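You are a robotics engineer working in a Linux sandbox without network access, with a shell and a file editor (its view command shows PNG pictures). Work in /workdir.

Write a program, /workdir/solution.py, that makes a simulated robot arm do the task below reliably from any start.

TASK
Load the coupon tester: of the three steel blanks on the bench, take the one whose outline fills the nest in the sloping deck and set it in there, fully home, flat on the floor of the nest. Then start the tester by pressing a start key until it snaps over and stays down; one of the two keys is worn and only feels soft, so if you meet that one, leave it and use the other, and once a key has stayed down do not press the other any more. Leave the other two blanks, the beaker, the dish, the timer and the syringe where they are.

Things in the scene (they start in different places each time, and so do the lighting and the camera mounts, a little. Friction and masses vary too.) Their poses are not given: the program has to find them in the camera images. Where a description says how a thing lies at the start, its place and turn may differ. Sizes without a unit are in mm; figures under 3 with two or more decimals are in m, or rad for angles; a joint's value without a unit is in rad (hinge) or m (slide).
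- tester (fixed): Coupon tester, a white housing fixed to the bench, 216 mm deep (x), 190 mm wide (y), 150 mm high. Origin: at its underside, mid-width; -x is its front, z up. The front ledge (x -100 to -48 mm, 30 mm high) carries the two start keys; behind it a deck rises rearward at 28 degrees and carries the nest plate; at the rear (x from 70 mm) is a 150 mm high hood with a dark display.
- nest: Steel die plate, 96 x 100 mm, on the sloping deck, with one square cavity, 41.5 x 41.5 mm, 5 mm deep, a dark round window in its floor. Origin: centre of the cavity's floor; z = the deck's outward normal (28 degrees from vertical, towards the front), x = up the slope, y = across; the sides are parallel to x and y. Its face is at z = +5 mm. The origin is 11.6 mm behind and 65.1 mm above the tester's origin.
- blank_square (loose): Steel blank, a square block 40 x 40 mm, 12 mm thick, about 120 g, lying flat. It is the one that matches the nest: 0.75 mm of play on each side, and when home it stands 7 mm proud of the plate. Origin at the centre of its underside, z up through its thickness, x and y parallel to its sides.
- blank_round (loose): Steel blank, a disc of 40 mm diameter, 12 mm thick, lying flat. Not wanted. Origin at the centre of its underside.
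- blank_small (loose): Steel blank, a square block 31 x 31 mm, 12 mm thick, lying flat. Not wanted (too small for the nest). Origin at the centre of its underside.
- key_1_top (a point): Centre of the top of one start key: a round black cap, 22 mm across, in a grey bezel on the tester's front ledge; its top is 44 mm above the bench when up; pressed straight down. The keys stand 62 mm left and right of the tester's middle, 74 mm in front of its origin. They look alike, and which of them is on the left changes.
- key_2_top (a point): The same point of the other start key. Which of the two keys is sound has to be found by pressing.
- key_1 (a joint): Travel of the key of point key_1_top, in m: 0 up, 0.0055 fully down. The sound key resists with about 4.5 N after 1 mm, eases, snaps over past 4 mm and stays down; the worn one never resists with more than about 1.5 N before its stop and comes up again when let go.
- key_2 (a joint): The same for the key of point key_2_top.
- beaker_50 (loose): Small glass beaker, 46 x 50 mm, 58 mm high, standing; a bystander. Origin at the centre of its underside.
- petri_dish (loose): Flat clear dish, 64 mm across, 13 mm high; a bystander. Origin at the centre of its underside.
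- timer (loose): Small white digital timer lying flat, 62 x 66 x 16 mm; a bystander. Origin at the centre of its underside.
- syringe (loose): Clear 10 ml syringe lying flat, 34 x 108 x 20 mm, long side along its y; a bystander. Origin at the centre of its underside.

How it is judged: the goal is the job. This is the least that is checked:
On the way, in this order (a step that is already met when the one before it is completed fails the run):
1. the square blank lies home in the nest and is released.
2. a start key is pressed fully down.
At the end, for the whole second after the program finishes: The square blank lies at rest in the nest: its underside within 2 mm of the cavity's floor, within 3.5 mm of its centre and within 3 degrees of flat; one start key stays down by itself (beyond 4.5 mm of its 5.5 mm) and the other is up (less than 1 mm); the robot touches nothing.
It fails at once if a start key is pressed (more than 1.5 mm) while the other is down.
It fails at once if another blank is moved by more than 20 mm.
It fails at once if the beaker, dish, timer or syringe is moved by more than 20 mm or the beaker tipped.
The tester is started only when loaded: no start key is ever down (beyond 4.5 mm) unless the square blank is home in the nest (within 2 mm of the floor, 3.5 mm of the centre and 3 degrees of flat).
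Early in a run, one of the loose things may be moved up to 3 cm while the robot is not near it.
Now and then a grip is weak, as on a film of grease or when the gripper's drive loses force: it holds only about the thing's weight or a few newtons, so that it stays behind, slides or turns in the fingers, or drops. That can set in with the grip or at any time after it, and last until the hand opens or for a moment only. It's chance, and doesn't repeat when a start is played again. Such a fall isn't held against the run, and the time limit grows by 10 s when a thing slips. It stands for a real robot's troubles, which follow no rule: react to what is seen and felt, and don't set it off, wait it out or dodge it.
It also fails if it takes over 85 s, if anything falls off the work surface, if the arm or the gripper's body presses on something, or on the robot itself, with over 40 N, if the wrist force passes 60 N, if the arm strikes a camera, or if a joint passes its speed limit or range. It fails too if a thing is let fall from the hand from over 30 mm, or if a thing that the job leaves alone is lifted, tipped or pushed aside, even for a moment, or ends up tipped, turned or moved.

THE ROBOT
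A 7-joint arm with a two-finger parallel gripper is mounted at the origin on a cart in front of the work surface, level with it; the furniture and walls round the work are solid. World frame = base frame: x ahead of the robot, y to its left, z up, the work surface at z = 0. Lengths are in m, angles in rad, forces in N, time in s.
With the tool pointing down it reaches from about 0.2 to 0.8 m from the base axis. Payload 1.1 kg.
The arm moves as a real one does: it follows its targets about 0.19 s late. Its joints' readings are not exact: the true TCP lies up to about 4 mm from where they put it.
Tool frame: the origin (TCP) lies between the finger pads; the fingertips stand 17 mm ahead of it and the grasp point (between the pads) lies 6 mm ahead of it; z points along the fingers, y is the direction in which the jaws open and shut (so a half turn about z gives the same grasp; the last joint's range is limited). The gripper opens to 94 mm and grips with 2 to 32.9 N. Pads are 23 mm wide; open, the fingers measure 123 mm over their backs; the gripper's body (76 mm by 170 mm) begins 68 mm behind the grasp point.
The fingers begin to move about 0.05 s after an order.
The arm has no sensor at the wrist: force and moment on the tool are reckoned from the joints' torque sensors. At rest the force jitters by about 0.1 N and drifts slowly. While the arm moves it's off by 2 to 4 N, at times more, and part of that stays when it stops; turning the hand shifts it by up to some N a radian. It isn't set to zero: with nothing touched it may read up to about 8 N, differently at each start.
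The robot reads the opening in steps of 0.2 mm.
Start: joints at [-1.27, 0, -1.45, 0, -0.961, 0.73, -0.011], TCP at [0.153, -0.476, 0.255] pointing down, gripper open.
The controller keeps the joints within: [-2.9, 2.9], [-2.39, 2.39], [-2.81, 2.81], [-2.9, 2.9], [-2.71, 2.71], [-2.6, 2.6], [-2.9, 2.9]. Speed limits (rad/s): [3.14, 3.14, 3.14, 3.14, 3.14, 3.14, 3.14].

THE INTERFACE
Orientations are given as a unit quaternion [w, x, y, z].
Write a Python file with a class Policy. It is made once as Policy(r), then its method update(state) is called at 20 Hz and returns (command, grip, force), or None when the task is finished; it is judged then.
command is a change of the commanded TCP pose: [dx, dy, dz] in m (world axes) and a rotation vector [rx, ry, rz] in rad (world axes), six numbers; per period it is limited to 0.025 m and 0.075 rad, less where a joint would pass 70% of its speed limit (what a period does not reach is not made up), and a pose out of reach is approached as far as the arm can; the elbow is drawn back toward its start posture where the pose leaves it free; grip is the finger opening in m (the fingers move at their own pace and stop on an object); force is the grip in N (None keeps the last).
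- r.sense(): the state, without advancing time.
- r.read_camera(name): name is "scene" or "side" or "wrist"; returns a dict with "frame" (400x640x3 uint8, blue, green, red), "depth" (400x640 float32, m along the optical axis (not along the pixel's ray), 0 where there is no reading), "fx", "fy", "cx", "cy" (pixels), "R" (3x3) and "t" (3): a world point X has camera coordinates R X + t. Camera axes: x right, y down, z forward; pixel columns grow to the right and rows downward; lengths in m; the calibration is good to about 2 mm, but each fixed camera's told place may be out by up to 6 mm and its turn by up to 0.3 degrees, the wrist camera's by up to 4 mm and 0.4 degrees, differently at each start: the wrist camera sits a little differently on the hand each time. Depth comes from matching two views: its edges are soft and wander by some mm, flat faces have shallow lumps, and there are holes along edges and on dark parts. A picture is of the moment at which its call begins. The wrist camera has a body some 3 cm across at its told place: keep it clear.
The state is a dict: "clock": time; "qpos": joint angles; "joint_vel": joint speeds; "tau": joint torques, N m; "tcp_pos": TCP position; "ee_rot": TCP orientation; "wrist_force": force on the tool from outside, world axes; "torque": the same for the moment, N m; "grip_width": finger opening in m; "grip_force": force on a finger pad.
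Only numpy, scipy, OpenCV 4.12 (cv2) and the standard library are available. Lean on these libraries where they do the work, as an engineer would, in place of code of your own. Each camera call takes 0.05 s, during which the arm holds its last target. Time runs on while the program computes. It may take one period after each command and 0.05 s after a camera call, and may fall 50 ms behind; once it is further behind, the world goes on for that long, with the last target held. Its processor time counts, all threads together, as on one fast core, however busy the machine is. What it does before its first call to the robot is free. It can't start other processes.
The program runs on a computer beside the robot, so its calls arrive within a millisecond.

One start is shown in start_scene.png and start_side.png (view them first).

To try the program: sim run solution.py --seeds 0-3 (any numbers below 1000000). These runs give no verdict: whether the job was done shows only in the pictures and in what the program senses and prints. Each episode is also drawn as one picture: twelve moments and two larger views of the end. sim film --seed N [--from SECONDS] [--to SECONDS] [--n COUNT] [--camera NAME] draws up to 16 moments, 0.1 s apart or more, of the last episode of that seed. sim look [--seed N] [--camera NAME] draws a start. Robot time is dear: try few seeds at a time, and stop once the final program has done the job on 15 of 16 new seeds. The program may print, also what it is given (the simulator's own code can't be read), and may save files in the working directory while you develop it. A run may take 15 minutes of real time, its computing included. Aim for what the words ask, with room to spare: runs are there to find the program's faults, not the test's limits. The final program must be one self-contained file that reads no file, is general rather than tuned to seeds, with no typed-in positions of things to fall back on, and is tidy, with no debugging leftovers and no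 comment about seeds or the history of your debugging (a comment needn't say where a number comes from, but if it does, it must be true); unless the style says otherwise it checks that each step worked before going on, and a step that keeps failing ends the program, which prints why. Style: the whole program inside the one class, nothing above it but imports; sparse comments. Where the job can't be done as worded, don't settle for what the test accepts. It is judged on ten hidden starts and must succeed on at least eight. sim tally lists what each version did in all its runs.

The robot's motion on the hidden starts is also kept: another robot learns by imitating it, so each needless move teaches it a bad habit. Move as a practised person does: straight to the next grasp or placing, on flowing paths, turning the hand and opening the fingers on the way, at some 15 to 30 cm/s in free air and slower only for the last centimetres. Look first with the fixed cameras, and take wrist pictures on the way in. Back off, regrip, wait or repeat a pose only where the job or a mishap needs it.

View /workdir/start_scene.png

View /workdir/start_side.png

```bash
cd /workdir; ls -la; sim --help; sim run --help; sim look --help; sim film --help; nproc; python3 -c "import numpy,scipy,cv2,sys;print(sys.version,numpy.__version__,scipy.__version__)"
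```

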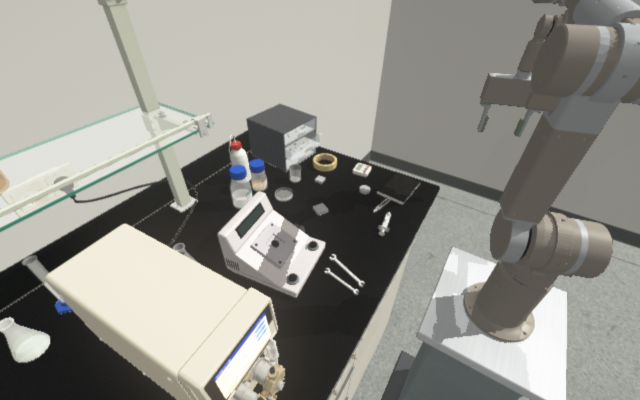

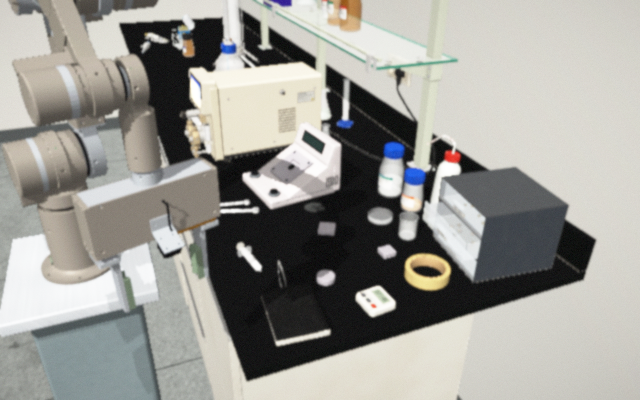

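```text
total 716
drwxr-xr-x  3 agent agent   4096 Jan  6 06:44 .
drwxr-xr-x 23 root  root    4096 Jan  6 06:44 ..
drwxr-xr-x  2 agent agent   4096 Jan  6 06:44 pics
-rw-r--r--  1 agent agent 314525 Jan  1  1970 start_scene.png
-rw-r--r--  1 agent agent 402562 Jan  1  1970 start_side.png
usage: sim [-h] {run,look,film,tally} ...

positional arguments:
  {run,look,film,tally}

options:
  -h, --help            show this help message and exit
usage: sim run [-h] [--seeds SEEDS] [--film] program

positional arguments:
  program

options:
  -h, --help     show this help message and exit
  --seeds SEEDS
  --film
usage: sim look [-h] [--seed SEED] [--camera CAMERA]

options:
  -h, --help       show this help message and exit
  --seed SEED
  --camera CAMERA
usage: sim film [-h] [--seed SEED] [--from START] [--to STOP] [--n N]
                [--camera CAMERA]

options:
  -h, --help       show this help message and exit
  --seed SEED
  --from START
  --to STOP
  --n N
  --camera CAMERA
4
3.13.15 (main, Aug  5 2026, 12:25:43) [GCC 15.3.0] 2.3.5 1.16.1
```

```bash
cd /workdir; mkdir -p d; cat > dump.py <<'E'
import numpy as np, pickle, time, os
class Policy:
    def __init__(s,r):
        s.r=r
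        d={n:r.read_camera(n) for n in ("scene","side","wrist")}
        d['st']=r.sense()
        k=len([f for f in os.listdir('d') if f.startswith('s')])
        pickle.dump(d,open('d/s%d_%d.pkl'%(k,os.getpid()),'wb'))
        np.set_printoptions(precision=4,suppress=True)
        print(d['st'])
        for n in ("scene","side","wrist"):
            c=d[n];print(n,c['fx'],c['fy'],c['cx'],c['cy'],-c['R'].T@c['t'],c['R'])
    def update(s,st): return None
E
sim run dump.py --seeds 0-5; ls d pics
```

```text
seed 0: ran (1.45 s)
  peaks (forces smoothed over 0.04 s; joint_speed as a share of its limit): {'wrist_N': 0.01, 'joint_speed': 0.0}
  printed:
    {'clock': 0.15, 'qpos': array([-1.2695,  0.001 , -1.4515,  0.0001, -0.9613,  0.7296, -0.0105]), 'joint_vel': array([-0.001 ,  0.0002,  0.0005, -0.    ,  0.0006,  0.0009, -0.0008]), 'tau': array([ -0.8573, -22.1017,  17.1111,  -1.2199,   1.7942,  -0.2284,
            -0.1195]), 'tcp_pos': array([ 0.1533, -0.4755,  0.2547]), 'ee_rot': array([-0.0007,  0.5887,  0.8083,  0.0006]), 'wrist_force': array([ 1.5133,  1.4074, -2.2583]), 'torque': array([ 0.2319, -0.3744, -0.0676]), 'grip_force': 0.0, 'grip_width': 0.094041}
    scene 308.6727154433888 308.6727154433888 317.3799493507296 200.7496627888735 [0.1705 0.56   0.6954] [[-0.8633 -0.5043 -0.0192]
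     [-0.3243  0.5835 -0.7445]
     [ 0.3866 -0.6366 -0.6673]]
    side 523.4633310186276 523.4633310186276 320.62540890328137 195.0496845589079 [ 0.1111 -1.0993  0.6966] [[ 0.9196 -0.3923 -0.0209]
     [-0.2047 -0.4329 -0.8779]
     [ 0.3354  0.8116 -0.4784]]
    wrist 313.83894631206164 313.83894631206164 314.62126609787725 199.44337427231235 [ 0.1601 -0.559   0.3905] [[-0.9518 -0.3067 -0.0001]
     [-0.2928  0.9084  0.2985]
     [-0.0915  0.2842 -0.9544]]
seed 1: ran (1.45 s)
  peaks (forces smoothed over 0.04 s; joint_speed as a share of its limit): {'wrist_N': 0.01, 'joint_speed': 0.0}
  printed:
    {'clock': 0.15, 'qpos': array([-1.2695,  0.001 , -1.4515,  0.0001, -0.9614,  0.7296, -0.0105]), 'joint_vel': array([-0.0003, -0.0008, -0.0005,  0.0008, -0.0012, -0.    ,  0.0002]), 'tau': array([  0.4914, -21.554 ,  15.6383,  -0.1926,   0.8136,   0.3747,
             0.0153]), 'tcp_pos': array([ 0.1533, -0.4755,  0.2547]), 'ee_rot': array([-0.0007,  0.5887,  0.8083,  0.0006]), 'wrist_force': array([-0.2051, -2.4589, -0.6062]), 'torque': array([-0.1142,  0.0094,  0.0175]), 'grip_force': 0.0, 'grip_width': 0.094041}
    scene 308.6727154433888 308.6727154433888 317.3799493507296 200.7496627888735 [0.1866 0.5784 0.6981] [[-0.8337 -0.5522 -0.0044]
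     [-0.3671  0.5601 -0.7426]
     [ 0.4126 -0.6175 -0.6697]]
    side 523.4633310186276 523.4633310186276 320.62540890328137 195.0496845589079 [ 0.1287 -1.0944  0.7198] [[ 0.9253 -0.379  -0.0094]
     [-0.2    -0.467  -0.8614]
     [ 0.3221  0.7989 -0.5079]]
    wrist 313.83894631206164 313.83894631206164 314.62126609787725 199.44337427231235 [ 0.1601 -0.559   0.3905] [[-0.9518 -0.3067 -0.0001]
     [-0.2928  0.9084  0.2985]
     [-0.0915  0.2842 -0.9544]]
seed 2: ran (1.45 s)
  peaks (forces smoothed over 0.04 s; joint_speed as a share of its limit): {'wrist_N': 0.01, 'joint_speed': 0.0}
  printed:
    {'clock': 0.15, 'qpos': array([-1.2695,  0.001 , -1.4515,  0.0001, -0.9613,  0.7296, -0.0105]), 'joint_vel': array([ 0.0004, -0.    ,  0.0009,  0.0001, -0.0011, -0.0007, -0.0004]), 'tau': array([  0.0867, -22.1946,  16.8855,  -0.2255,   1.546 ,  -0.0378,
             0.0392]), 'tcp_pos': array([ 0.1533, -0.4755,  0.2547]), 'ee_rot': array([-0.0007,  0.5887,  0.8083,  0.0006]), 'wrist_force': array([-0.2133, -0.088 , -2.2571]), 'torque': array([-0.0275,  0.1602, -0.0051]), 'grip_force': 0.0, 'grip_width': 0.094041}
    scene 308.6727154433888 308.6727154433888 317.3799493507296 200.7496627888735 [0.1658 0.5597 0.704 ] [[-0.8415 -0.5403  0.0011]
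     [-0.3637  0.565  -0.7406]
     [ 0.3995 -0.6236 -0.672 ]]
    side 523.4633310186276 523.4633310186276 320.62540890328137 195.0496845589079 [ 0.1338 -1.0994  0.7149] [[ 0.9255 -0.3785 -0.016 ]
     [-0.1922 -0.4328 -0.8808]
     [ 0.3264  0.8182 -0.4733]]
    wrist 313.83894631206164 313.83894631206164 314.62126609787725 199.44337427231235 [ 0.1601 -0.559   0.3905] [[-0.9518 -0.3067 -0.0001]
     [-0.2928  0.9084  0.2985]
     [-0.0915  0.2842 -0.9544]]
seed 3: ran (1.45 s)
  peaks (forces smoothed over 0.04 s; joint_speed as a share of its limit): {'wrist_N': 0.01, 'joint_speed': 0.0}
  printed:
    {'clock': 0.15, 'qpos': array([-1.2695,  0.001 , -1.4515,  0.0001, -0.9613,  0.7296, -0.0105]), 'joint_vel': array([ 0.0002,  0.0001,  0.0012, -0.0003, -0.0011, -0.0003, -0.0002]), 'tau': array([ -0.5144, -20.2877,  15.2103,  -0.7416,   1.3382,  -0.117 ,
            -0.0814]), 'tcp_pos': array([ 0.1533, -0.4755,  0.2547]), 'ee_rot': array([-0.0007,  0.5887,  0.8083,  0.0006]), 'wrist_force': array([0.898 , 0.6695, 1.3986]), 'torque': array([ 0.1209, -0.0399, -0.0431]), 'grip_force': 0.0, 'grip_width': 0.094041}
    scene 308.6727154433888 308.6727154433888 317.3799493507296 200.7496627888735 [0.1754 0.5714 0.7082] [[-0.8314 -0.5554  0.0169]
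     [-0.3832  0.5512 -0.7412]
     [ 0.4023 -0.6227 -0.6711]]
    side 523.4633310186276 523.4633310186276 320.62540890328137 195.0496845589079 [ 0.1107 -1.1019  0.7116] [[ 0.9279 -0.3718  0.0268]
     [-0.1599 -0.462  -0.8724]
     [ 0.3367  0.8052 -0.4881]]
    wrist 313.83894631206164 313.83894631206164 314.62126609787725 199.44337427231235 [ 0.1601 -0.559   0.3905] [[-0.9518 -0.3067 -0.0001]
     [-0.2928  0.9084  0.2985]
     [-0.0915  0.2842 -0.9544]]
seed 4: ran (1.45 s)
  peaks (forces smoothed over 0.04 s; joint_speed as a share of its limit): {'wrist_N': 0.01, 'joint_speed': 0.0}
  printed:
    {'clock': 0.15, 'qpos': array([-1.2695,  0.001 , -1.4515,  0.0001, -0.9613,  0.7296, -0.0105]), 'joint_vel': array([ 0.001 , -0.0004,  0.0007,  0.0005, -0.0002,  0.0002,  0.0003]), 'tau': array([  1.8375, -21.3502,  16.1519,   0.8767,   1.4342,  -0.0142,
            -0.145 ]), 'tcp_pos': array([ 0.1533, -0.4755,  0.2547]), 'ee_rot': array([-0.0007,  0.5887,  0.8083,  0.0006]), 'wrist_force': array([-3.1347, -0.9715, -0.5656]), 'torque': array([-0.137 ,  0.5197, -0.1584]), 'grip_force': 0.0, 'grip_width': 0.094041}
    scene 308.6727154433888 308.6727154433888 317.3799493507296 200.7496627888735 [0.1819 0.5822 0.7197] [[-0.843  -0.5379  0.0064]
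     [-0.3669  0.5663 -0.738 ]
     [ 0.3933 -0.6245 -0.6747]]
    side 523.4633310186276 523.4633310186276 320.62540890328137 195.0496845589079 [ 0.1177 -1.0931  0.7204] [[ 0.9241 -0.3818  0.0187]
     [-0.1712 -0.4573 -0.8727]
     [ 0.3417  0.8032 -0.488 ]]
    wrist 313.83894631206164 313.83894631206164 314.62126609787725 199.44337427231235 [ 0.1601 -0.559   0.3905] [[-0.9518 -0.3067 -0.0001]
     [-0.2928  0.9084  0.2985]
     [-0.0915  0.2842 -0.9544]]
seed 5: ran (1.45 s)
  peaks (forces smoothed over 0.04 s; joint_speed as a share of its limit): {'wrist_N': 0.01, 'joint_speed': 0.0}
  printed:
    {'clock': 0.15, 'qpos': array([-1.2695,  0.001 , -1.4515,  0.0001, -0.9613,  0.7296, -0.0105]), 'joint_vel': array([-0.0002,  0.0009,  0.0013, -0.    , -0.0006, -0.0003, -0.0001]), 'tau': array([  0.2463, -21.1323,  15.4593,  -0.1481,   0.7232,   0.503 ,
             0.0767]), 'tcp_pos': array([ 0.1533, -0.4755,  0.2547]), 'ee_rot': array([-0.0007,  0.5887,  0.8083,  0.0006]), 'wrist_force': array([-0.4439, -1.5702, -0.4411]), 'torque': array([-0.3873,  0.0457,  0.1307]), 'grip_force': 0.0, 'grip_width': 0.094041}
    scene 308.6727154433888 308.6727154433888 317.3799493507296 200.7496627888735 [0.1774 0.5877 0.6966] [[-0.8343 -0.5513 -0.0091]
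     [-0.3488  0.5406 -0.7656]
     [ 0.4269 -0.6355 -0.6433]]
    side 523.4633310186276 523.4633310186276 320.62540890328137 195.0496845589079 [ 0.1396 -1.1045  0.7057] [[ 0.9333 -0.3585 -0.0183]
     [-0.1866 -0.441  -0.8779]
     [ 0.3067  0.8228 -0.4785]]
    wrist 313.83894631206164 313.83894631206164 314.62126609787725 199.44337427231235 [ 0.1601 -0.559   0.3905] [[-0.9518 -0.3067 -0.0001]
     [-0.2928  0.9084  0.2985]
     [-0.0915  0.2842 -0.9544]]
6 run
d:
s0_873.pkl
s1_872.pkl
s2_877.pkl
s3_874.pkl
s4_915.pkl
s5_913.pkl

pics:
```

```bash
cd /workdir; cat > v1.py <<'E'
import pickle,glob,numpy as np,cv2
def cloud(c):
    v,u=np.mgrid[:400,:640];z=c['depth']
    P=np.dstack([(u-c['cx'])/c['fx']*z,(v-c['cy'])/c['fy']*z,z])
    return (P-c['t'])@c['R']
def ortho(c,h=0.012,res=.001):
    x,y=np.mgrid[0.85:0.2:-res,0.35:-0.6:-res]
    P=np.dstack([x,y,x*0+h])@c['R'].T+c['t']
    return cv2.remap(c['frame'],(P[...,0]/P[...,2]*c['fx']+c['cx']).astype('f4'),(P[...,1]/P[...,2]*c['fy']+c['cy']).astype('f4'),cv2.INTER_CUBIC)
if __name__=='__main__':
  fs=sorted(glob.glob('d/s*.pkl'))
  D=[pickle.load(open(f,'rb')) for f in fs]
  for n in ('scene','side'):
    im=[d[n]['frame'] for d in D]
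    cv2.imwrite('pics/%s.png'%n,np.vstack([np.hstack(im[i:i+3]) for i in (0,3)]))
  d=D[0];rows=[]
  for n in ('scene','side'):
    W=cloud(d[n]);h=cv2.applyColorMap(np.clip((W[...,2]+.01)/.06*255,0,255).astype('u1'),cv2.COLORMAP_JET);h[d[n]['depth']==0]=0
    rows.append(np.hstack([ortho(d[n]),cv2.resize(h,(1040,650))]))
  cv2.imwrite('pics/o.png',np.vstack(rows))
  cv2.imwrite('pics/w.png',D[0]['wrist']['frame'])
E
python3 v1.py
```

View /workdir/pics/scene.png

View /workdir/pics/side.png

View /workdir/pics/o.png

View /workdir/pics/w.png

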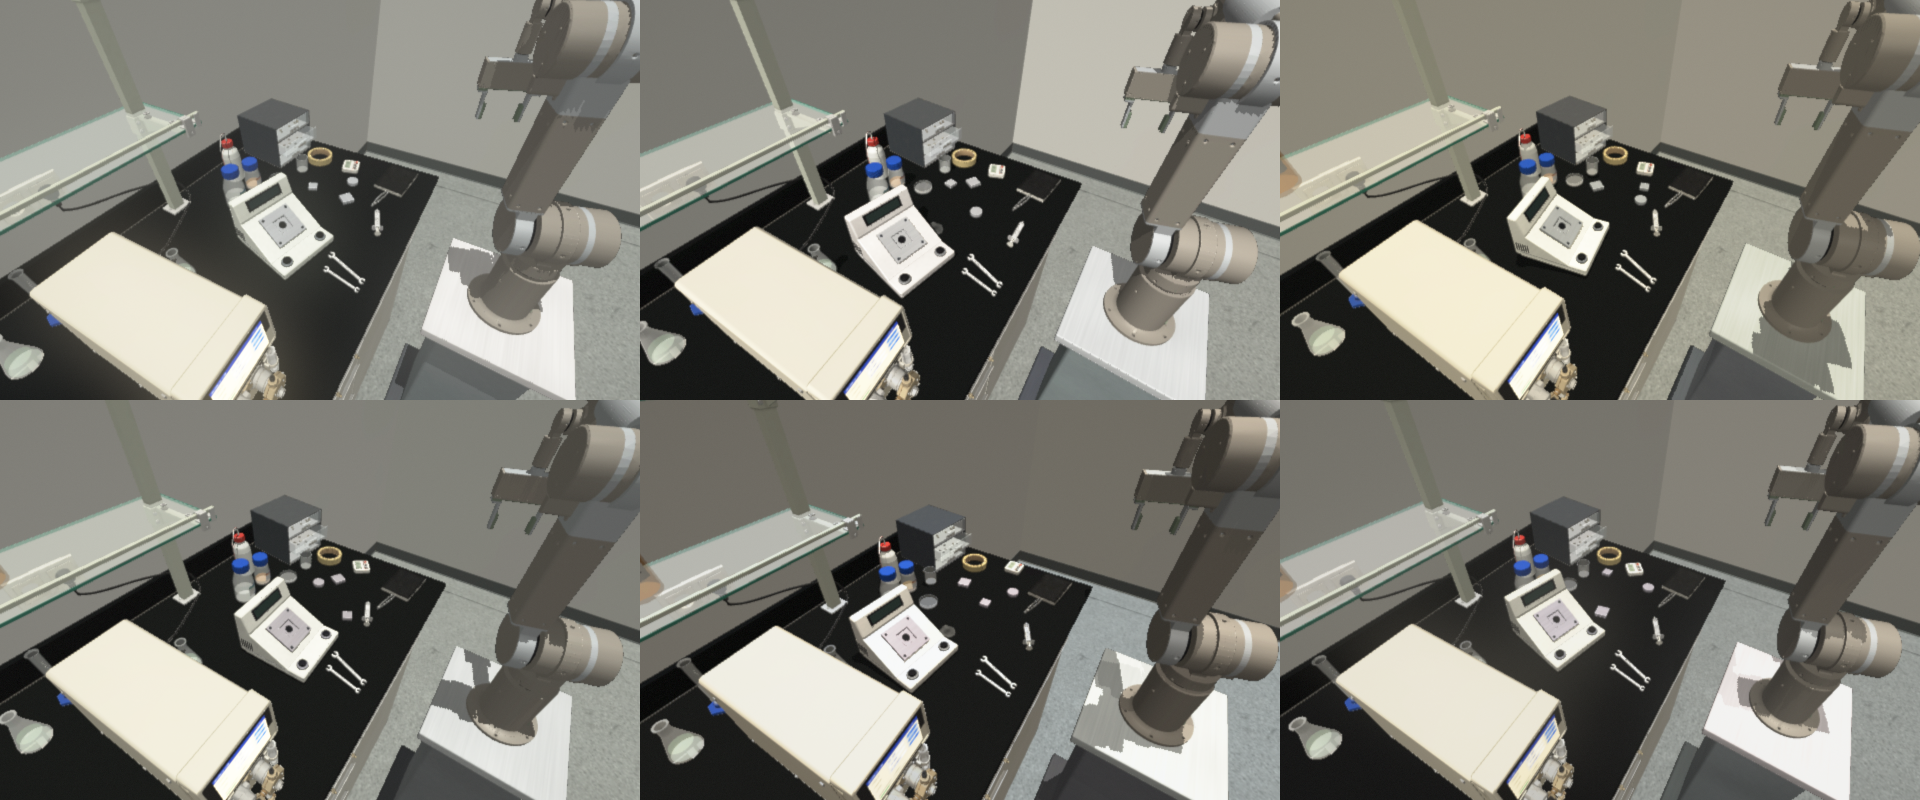

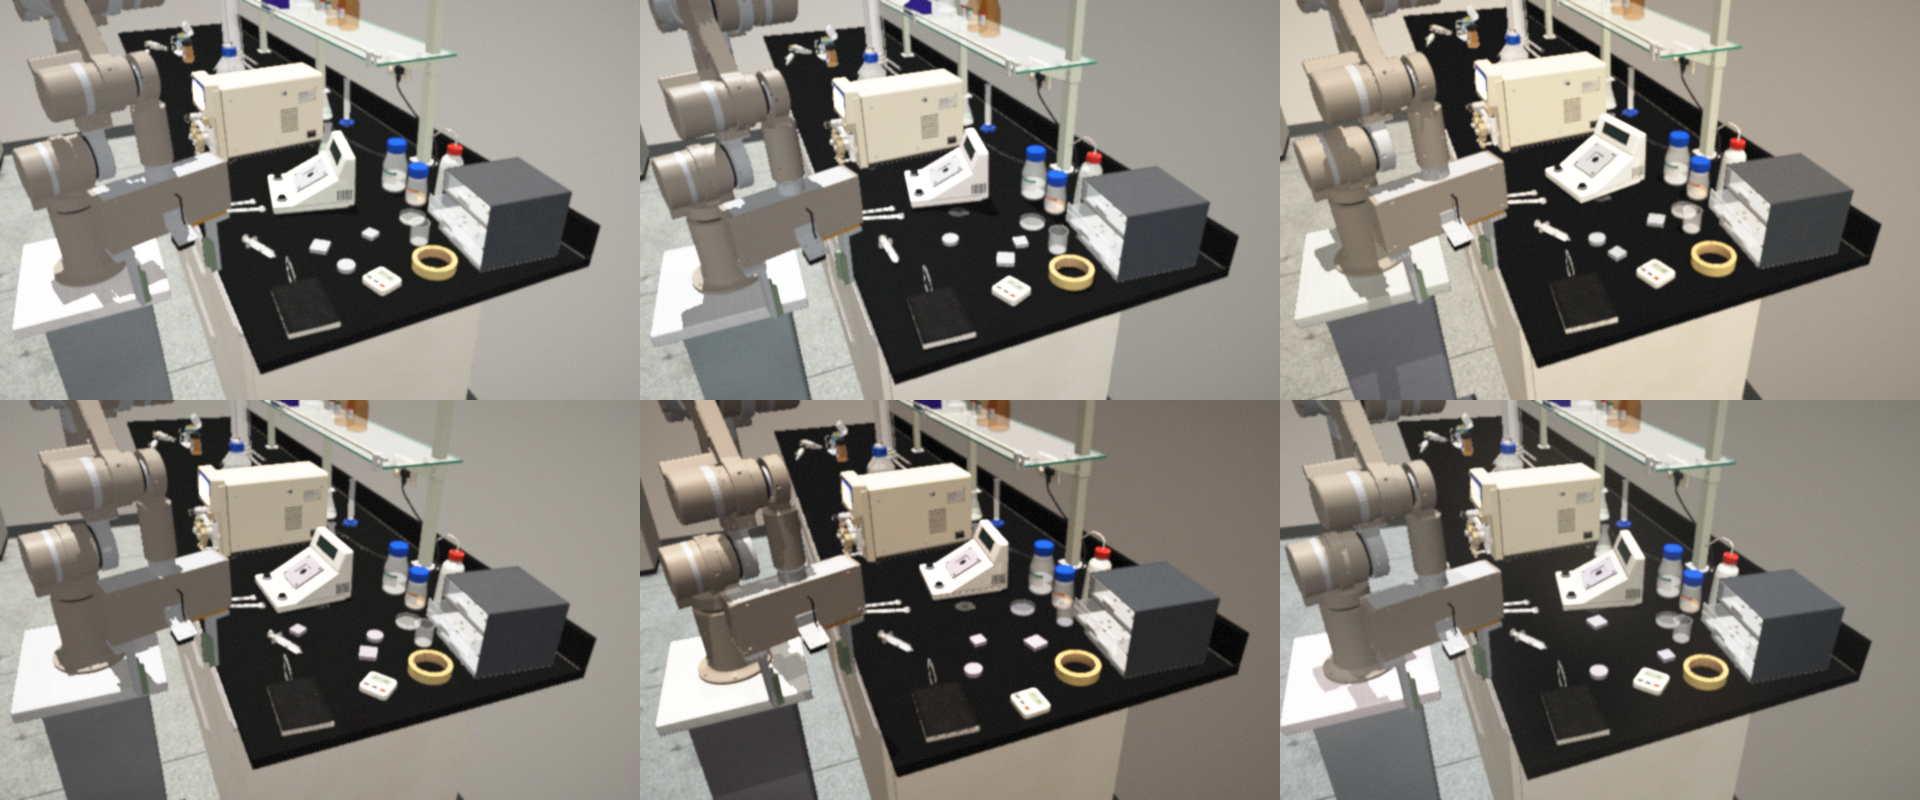

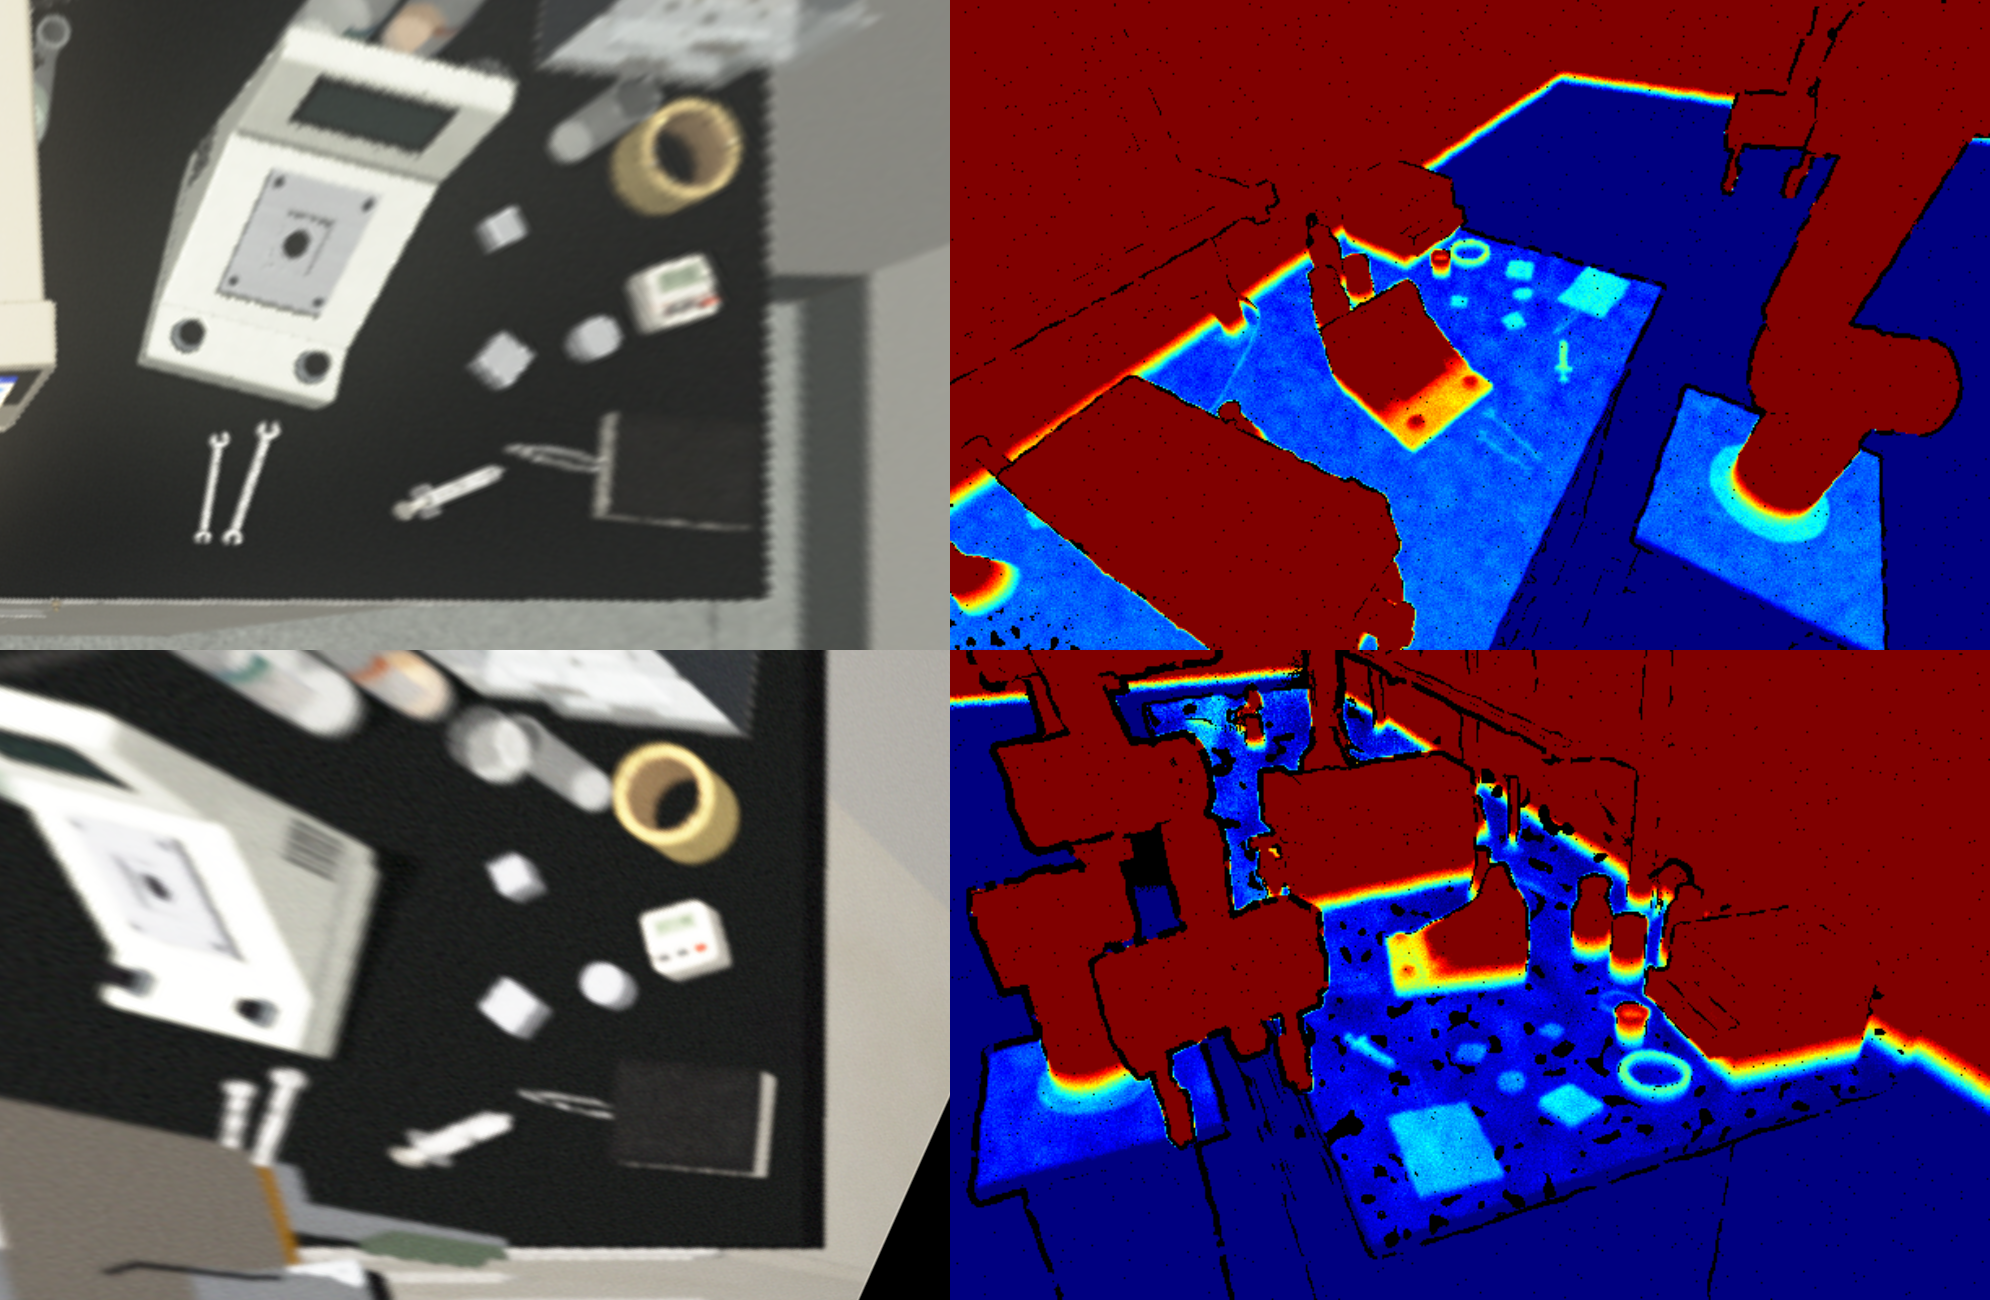

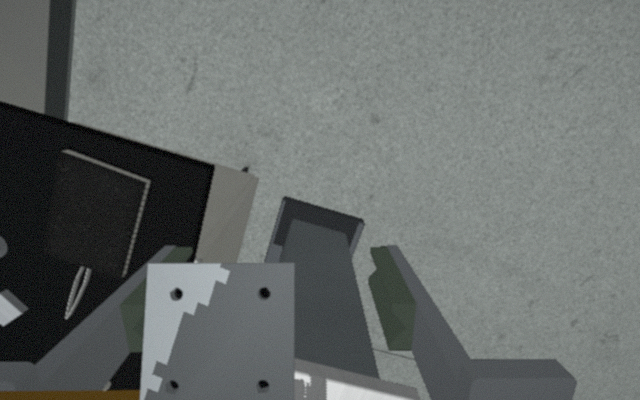

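```bash
cd /workdir; cat > v2.py <<'E'
from v1 import *
from scipy.spatial.transform import Rotation as Ro
np.set_printoptions(precision=1,suppress=True)
D=[pickle.load(open(f,'rb')) for f in sorted(glob.glob('d/s*.pkl'))]
ims=[]
for d in D:
    c=d['wrist'];st=d['st'];R=Ro.from_quat(st['ee_rot'],scalar_first=True).as_matrix()
    T=(cloud(c)-st['tcp_pos'])@R
    print([ (T[v,u]*1000 if c['depth'][v,u]>0 else None) for u,v in [(220,275),(220,370),(285,300),(390,300),(385,260),(520,380)]])
    h=cv2.applyColorMap(np.clip(c['depth']/.25*255,0,255).astype('u1'),cv2.COLORMAP_JET);h[c['depth']==0]=0
    ims.append(np.hstack([c['frame'][200:],h[200:]]))
np.set_printoptions(precision=5,suppress=True)
print((-c['R'].T@c['t']-st['tcp_pos'])@R, c['R']@R)
cv2.imwrite('pics/w.png',cv2.resize(np.vstack(ims),None,fx=1.4,fy=1.4))
E
python3 v2.py
```

View /workdir/pics/w.png

```text
[array([-50.5,  -1.5, -84.3]), array([-35.6,  -2.3, -91.5]), array([-46.8, -13.7, -86.7]), array([ -8.4, -48.2, -32. ]), array([ -9.1, -52.8,  -1.2]), array([-16.8, -69. , -76.2])]
[array([-50.3,  -1.4, -84. ]), array([-35.3,  -2.2, -91.2]), array([-45.9, -13.6, -85.5]), array([ -7.7, -48.5, -31. ]), array([ -8. , -53.4,   0.9]), array([-15.3, -70.2, -74.8])]
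[array([-50.6,  -1.6, -84.4]), array([-35.7,  -2.3, -91.6]), array([354.6,  49.1, 485.9]), array([-10.4, -47.4, -34.8]), array([ -9.9, -52.5,  -2.7]), array([-16.5, -69.3, -76. ])]
[array([-52. ,  -2.4, -86.9]), array([-36.5,  -2.6, -92.4]), array([-46.1, -13.7, -85.8]), array([-10.7, -47.3, -35.3]), array([-11.7, -51.6,  -6.1]), array([-17. , -68.9, -76.4])]
[array([-49.8,  -1.1, -83.1]), array([-35.4,  -2.2, -91.3]), array([-46.3, -13.7, -86. ]), array([ -0.3, -51.4, -20.4]), array([-13.6, -50.7,  -9.6]), array([-23. , -64.3, -81.9])]
[array([-49.5,  -1. , -82.7]), array([-34.3,  -1.8, -90.3]), array([-44.2, -13.4, -83. ]), array([ -5.7, -49.3, -28.1]), array([-11.9, -51.5,  -6.5]), array([-22., -65., -81.])]
[-0.08132 -0.01918 -0.13599] [[ 0.00007 -1.      -0.00005]
 [ 0.95494  0.00008 -0.2968 ]
 [ 0.2968  -0.00002  0.95494]]
```

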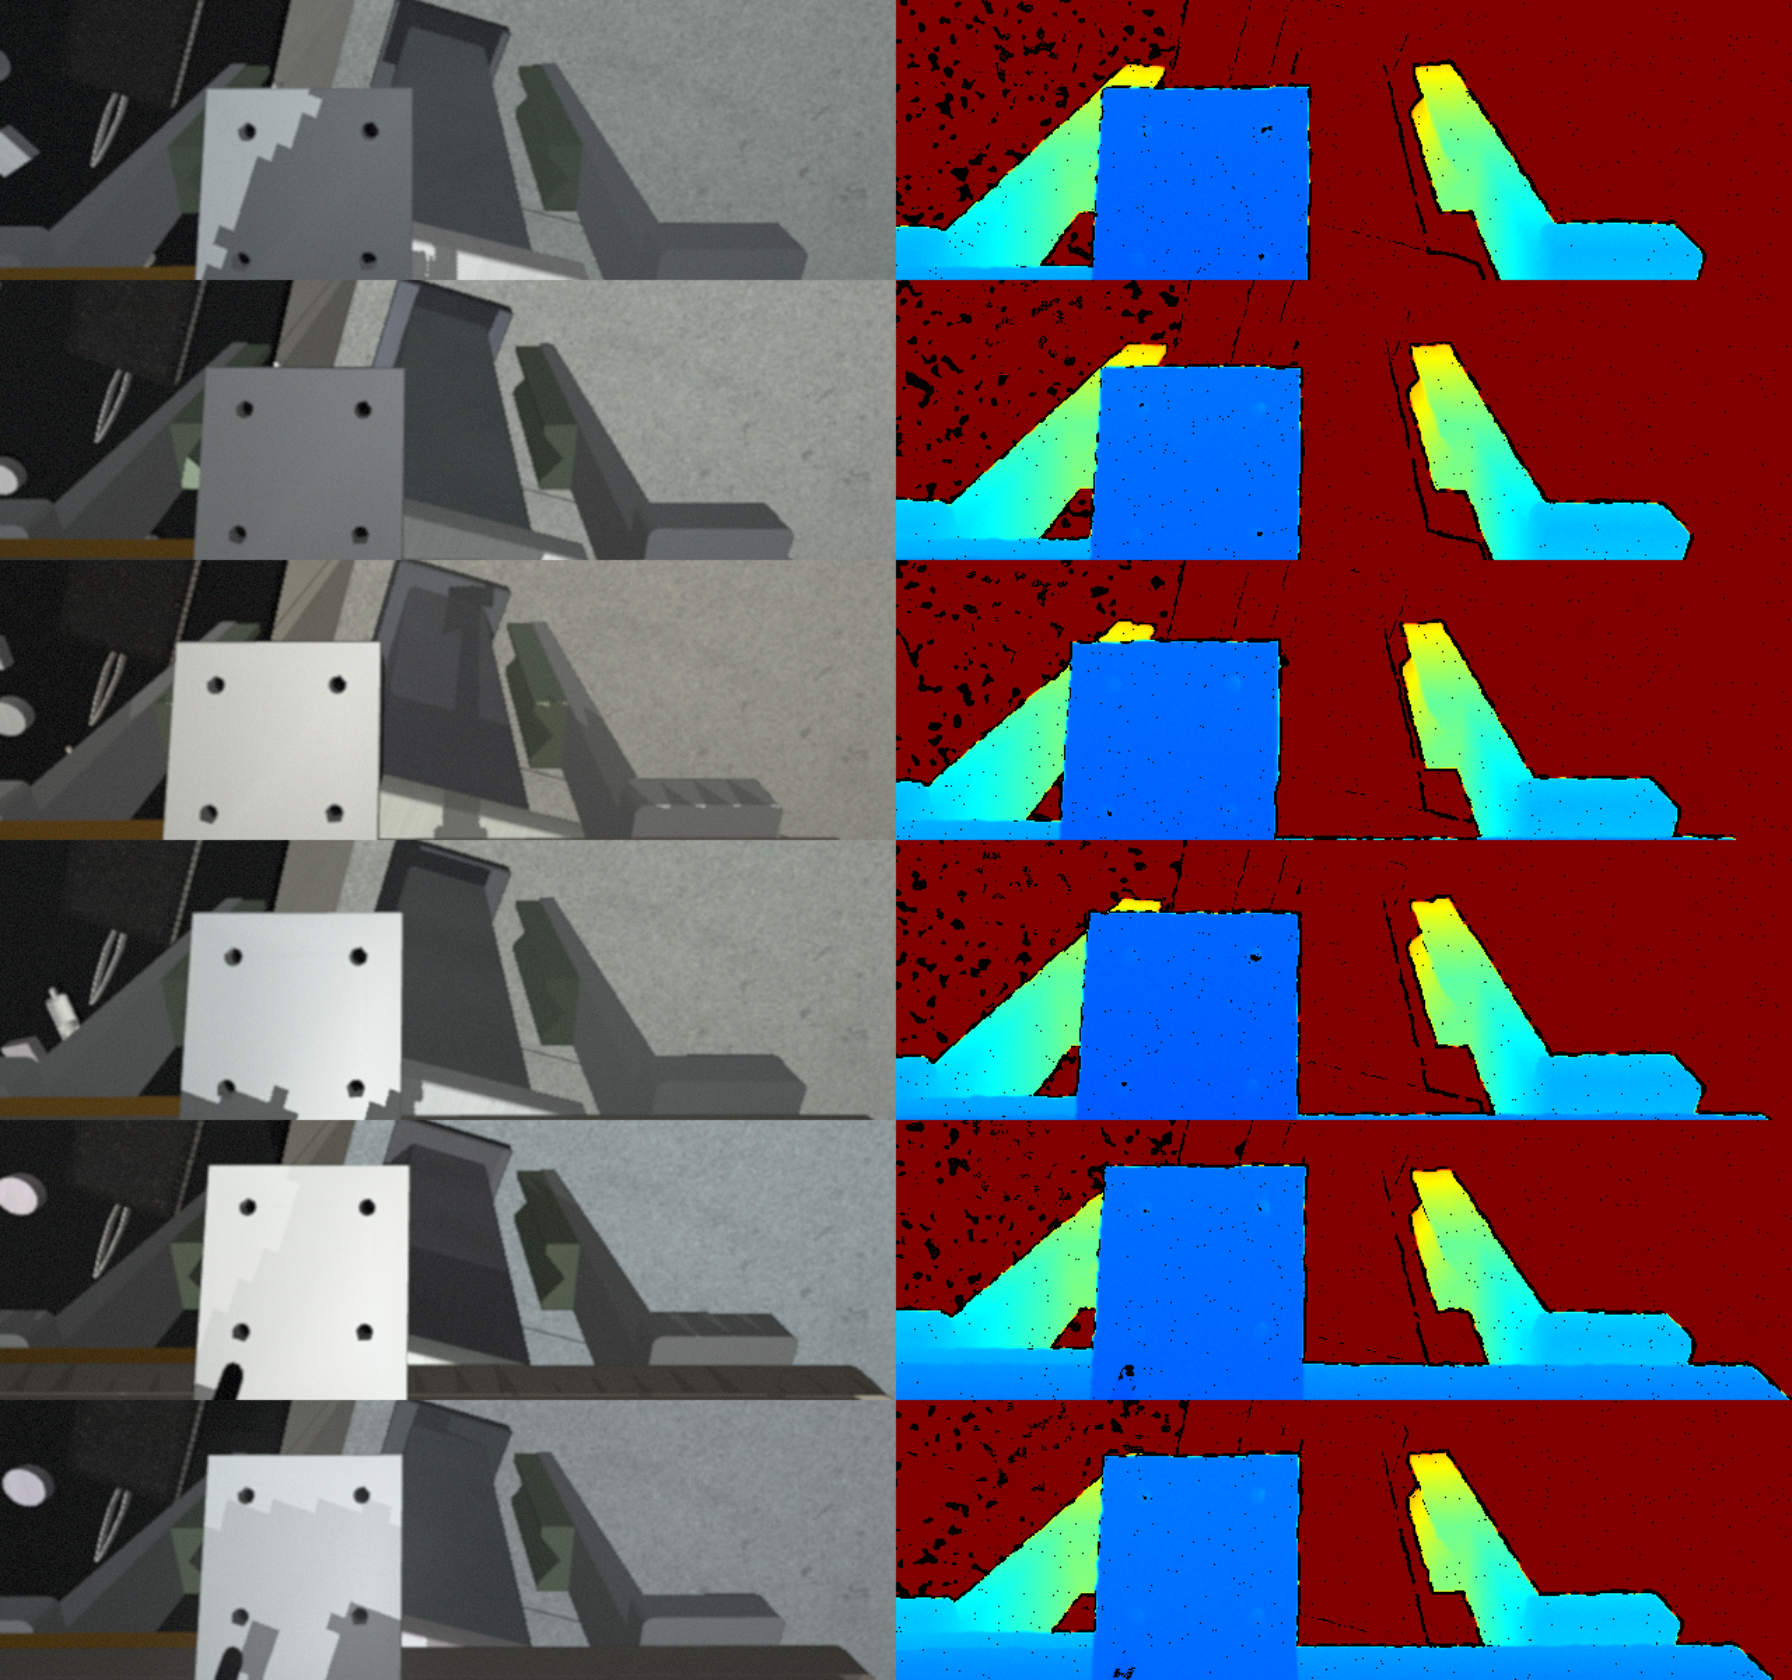

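```bash
cd /workdir; cat > c1.py <<'E'
from v1 import *
import time
np.set_printoptions(precision=4,suppress=True)
def level(c):
    W=cloud(c);ok=(c['depth']>0)&(abs(W[...,2])<.015)&(W[...,0]>.28)&(W[...,0]<.85)&(abs(W[...,1])<.4)
    P=W[ok][::7];A=np.c_[P[:,:2],np.ones(len(P))];k=abs(P[:,2]-np.median(P[:,2]))<.006
    for i in range(3):
        p=np.linalg.lstsq(A[k],P[k,2],rcond=None)[0];k=abs(A@p-P[:,2])<.003
    W[...,2]-=W[...,:2]@p[:2]+p[2];W[c['depth']==0]=np.nan
    return W,p
def tester(c):
    W,p=level(c)
    S=cv2.blur(W,(5,5)) if 0 else cv2.GaussianBlur(np.where(np.isnan(W),0,W),(7,7),0)/np.maximum(cv2.GaussianBlur((~np.isnan(W))*1.,(7,7),0),1e-6)
    n=np.cross(np.gradient(S,axis=0),np.gradient(S,axis=1));n/=np.linalg.norm(n,axis=2,keepdims=True)+1e-12
    m=(abs(np.degrees(np.arccos(np.clip(n[...,2],-1,1)))-28)<12)&(W[...,2]>.035)&(W[...,2]<.095)&(np.hypot(W[...,0],W[...,1])>.3)
    m=cv2.morphologyEx(m.astype('u1'),cv2.MORPH_OPEN,np.ones((3,3)))
    _,L,s,_=cv2.connectedComponentsWithStats(m);P=W[L==1+np.argmax(s[1:,4])]
    q=np.linalg.lstsq(np.c_[P[:,:2],np.ones(len(P))],P[:,2],rcond=None)[0]
    return P.mean(0),np.degrees(np.arctan2(q[1],q[0])),np.degrees(np.arctan(np.hypot(*q[:2]))),len(P),p,W
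if __name__=='__main__':
  D=[pickle.load(open(f,'rb')) for f in sorted(glob.glob('d/s*.pkl'))]
  ims=[];Q=[]
  for d in D:
    r=tester(d['scene']);print(r[:5],level(d['side'])[1])
    a=np.radians(r[1]);R=np.array([[np.cos(a),-np.sin(a),0],[np.sin(a),np.cos(a),0],[0,0,1]])
    T=(r[5]-r[0]*[1,1,0])@R;T=T[(abs(T[...,1])<.08)&(abs(T[...,0])<.15)]
    im=np.zeros((500,900,3),'u1');im[np.clip(480-T[:,2]*3000,0,499).astype(int),(450+T[:,0]*3000).astype(int)]=255;ims.append(im)
  cv2.imwrite('pics/o.png',np.vstack([np.hstack(ims[:2]),np.hstack(ims[2:4])]))
  o=[]
  for d in D:
    W=level(d['scene'])[0].reshape(-1,3);W=W[~np.isnan(W[:,0])];W=W[W[:,2]<.35]
    H=np.zeros((130,190));i=((.9-W[:,0])/.005).astype(int);j=((.4-W[:,1])/.005).astype(int);k=(i>=0)&(i<130)&(j>=0)&(j<190)
    np.maximum.at(H,(i[k],j[k]),W[k,2])
    W=level(d['side'])[0].reshape(-1,3);W=W[~np.isnan(W[:,0])];W=W[W[:,2]<.35]
    i=((.9-W[:,0])/.005).astype(int);j=((.4-W[:,1])/.005).astype(int);k=(i>=0)&(i<130)&(j>=0)&(j<190)
    np.maximum.at(H,(i[k],j[k]),W[k,2])
    o.append(cv2.resize(cv2.applyColorMap(np.clip(np.sqrt(H/.2)*255,0,255).astype('u1'),cv2.COLORMAP_JET),None,fx=3,fy=3,interpolation=0))
  cv2.imwrite('pics/w.png',np.vstack([np.hstack(o[:3]),np.hstack(o[3:])]))
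E
python3 c1.py
```

View /workdir/pics/o.png

View /workdir/pics/w.png

```text
(array([0.5747, 0.1043, 0.0656]), np.float64(-15.366945639797782), np.float64(27.468441351954787), 1658, array([-0.0032,  0.0042,  0.0031])) [-0.0031  0.0024 -0.0026]
(array([0.5897, 0.154 , 0.0675]), np.float64(-4.1687926160057), np.float64(27.48103726456168), 1244, array([ 0.001 ,  0.0034, -0.0064])) [ 0.005   0.0046 -0.0016]
(array([0.6046, 0.1464, 0.0659]), np.float64(10.734454939421362), np.float64(27.91506224025221), 1579, array([ 0.0014,  0.0022, -0.0068])) [-0.001  -0.0015 -0.0051]
(array([0.561 , 0.1307, 0.0652]), np.float64(1.2812522677934794), np.float64(27.606898219020454), 1631, array([ 0.0022, -0.0039,  0.0018])) [ 0.0007 -0.0047 -0.0069]
(array([0.6329, 0.1848, 0.0653]), np.float64(-7.920445454940382), np.float64(26.744246114506737), 1747, array([-0.0001, -0.0015,  0.0027])) [0.0024 0.0025 0.0017]
(array([0.6166, 0.09  , 0.0659]), np.float64(-3.3503489029928315), np.float64(27.688097264064794), 1031, array([-0.0014, -0.0013,  0.0026])) [-0.0013  0.0009  0.0001]
```

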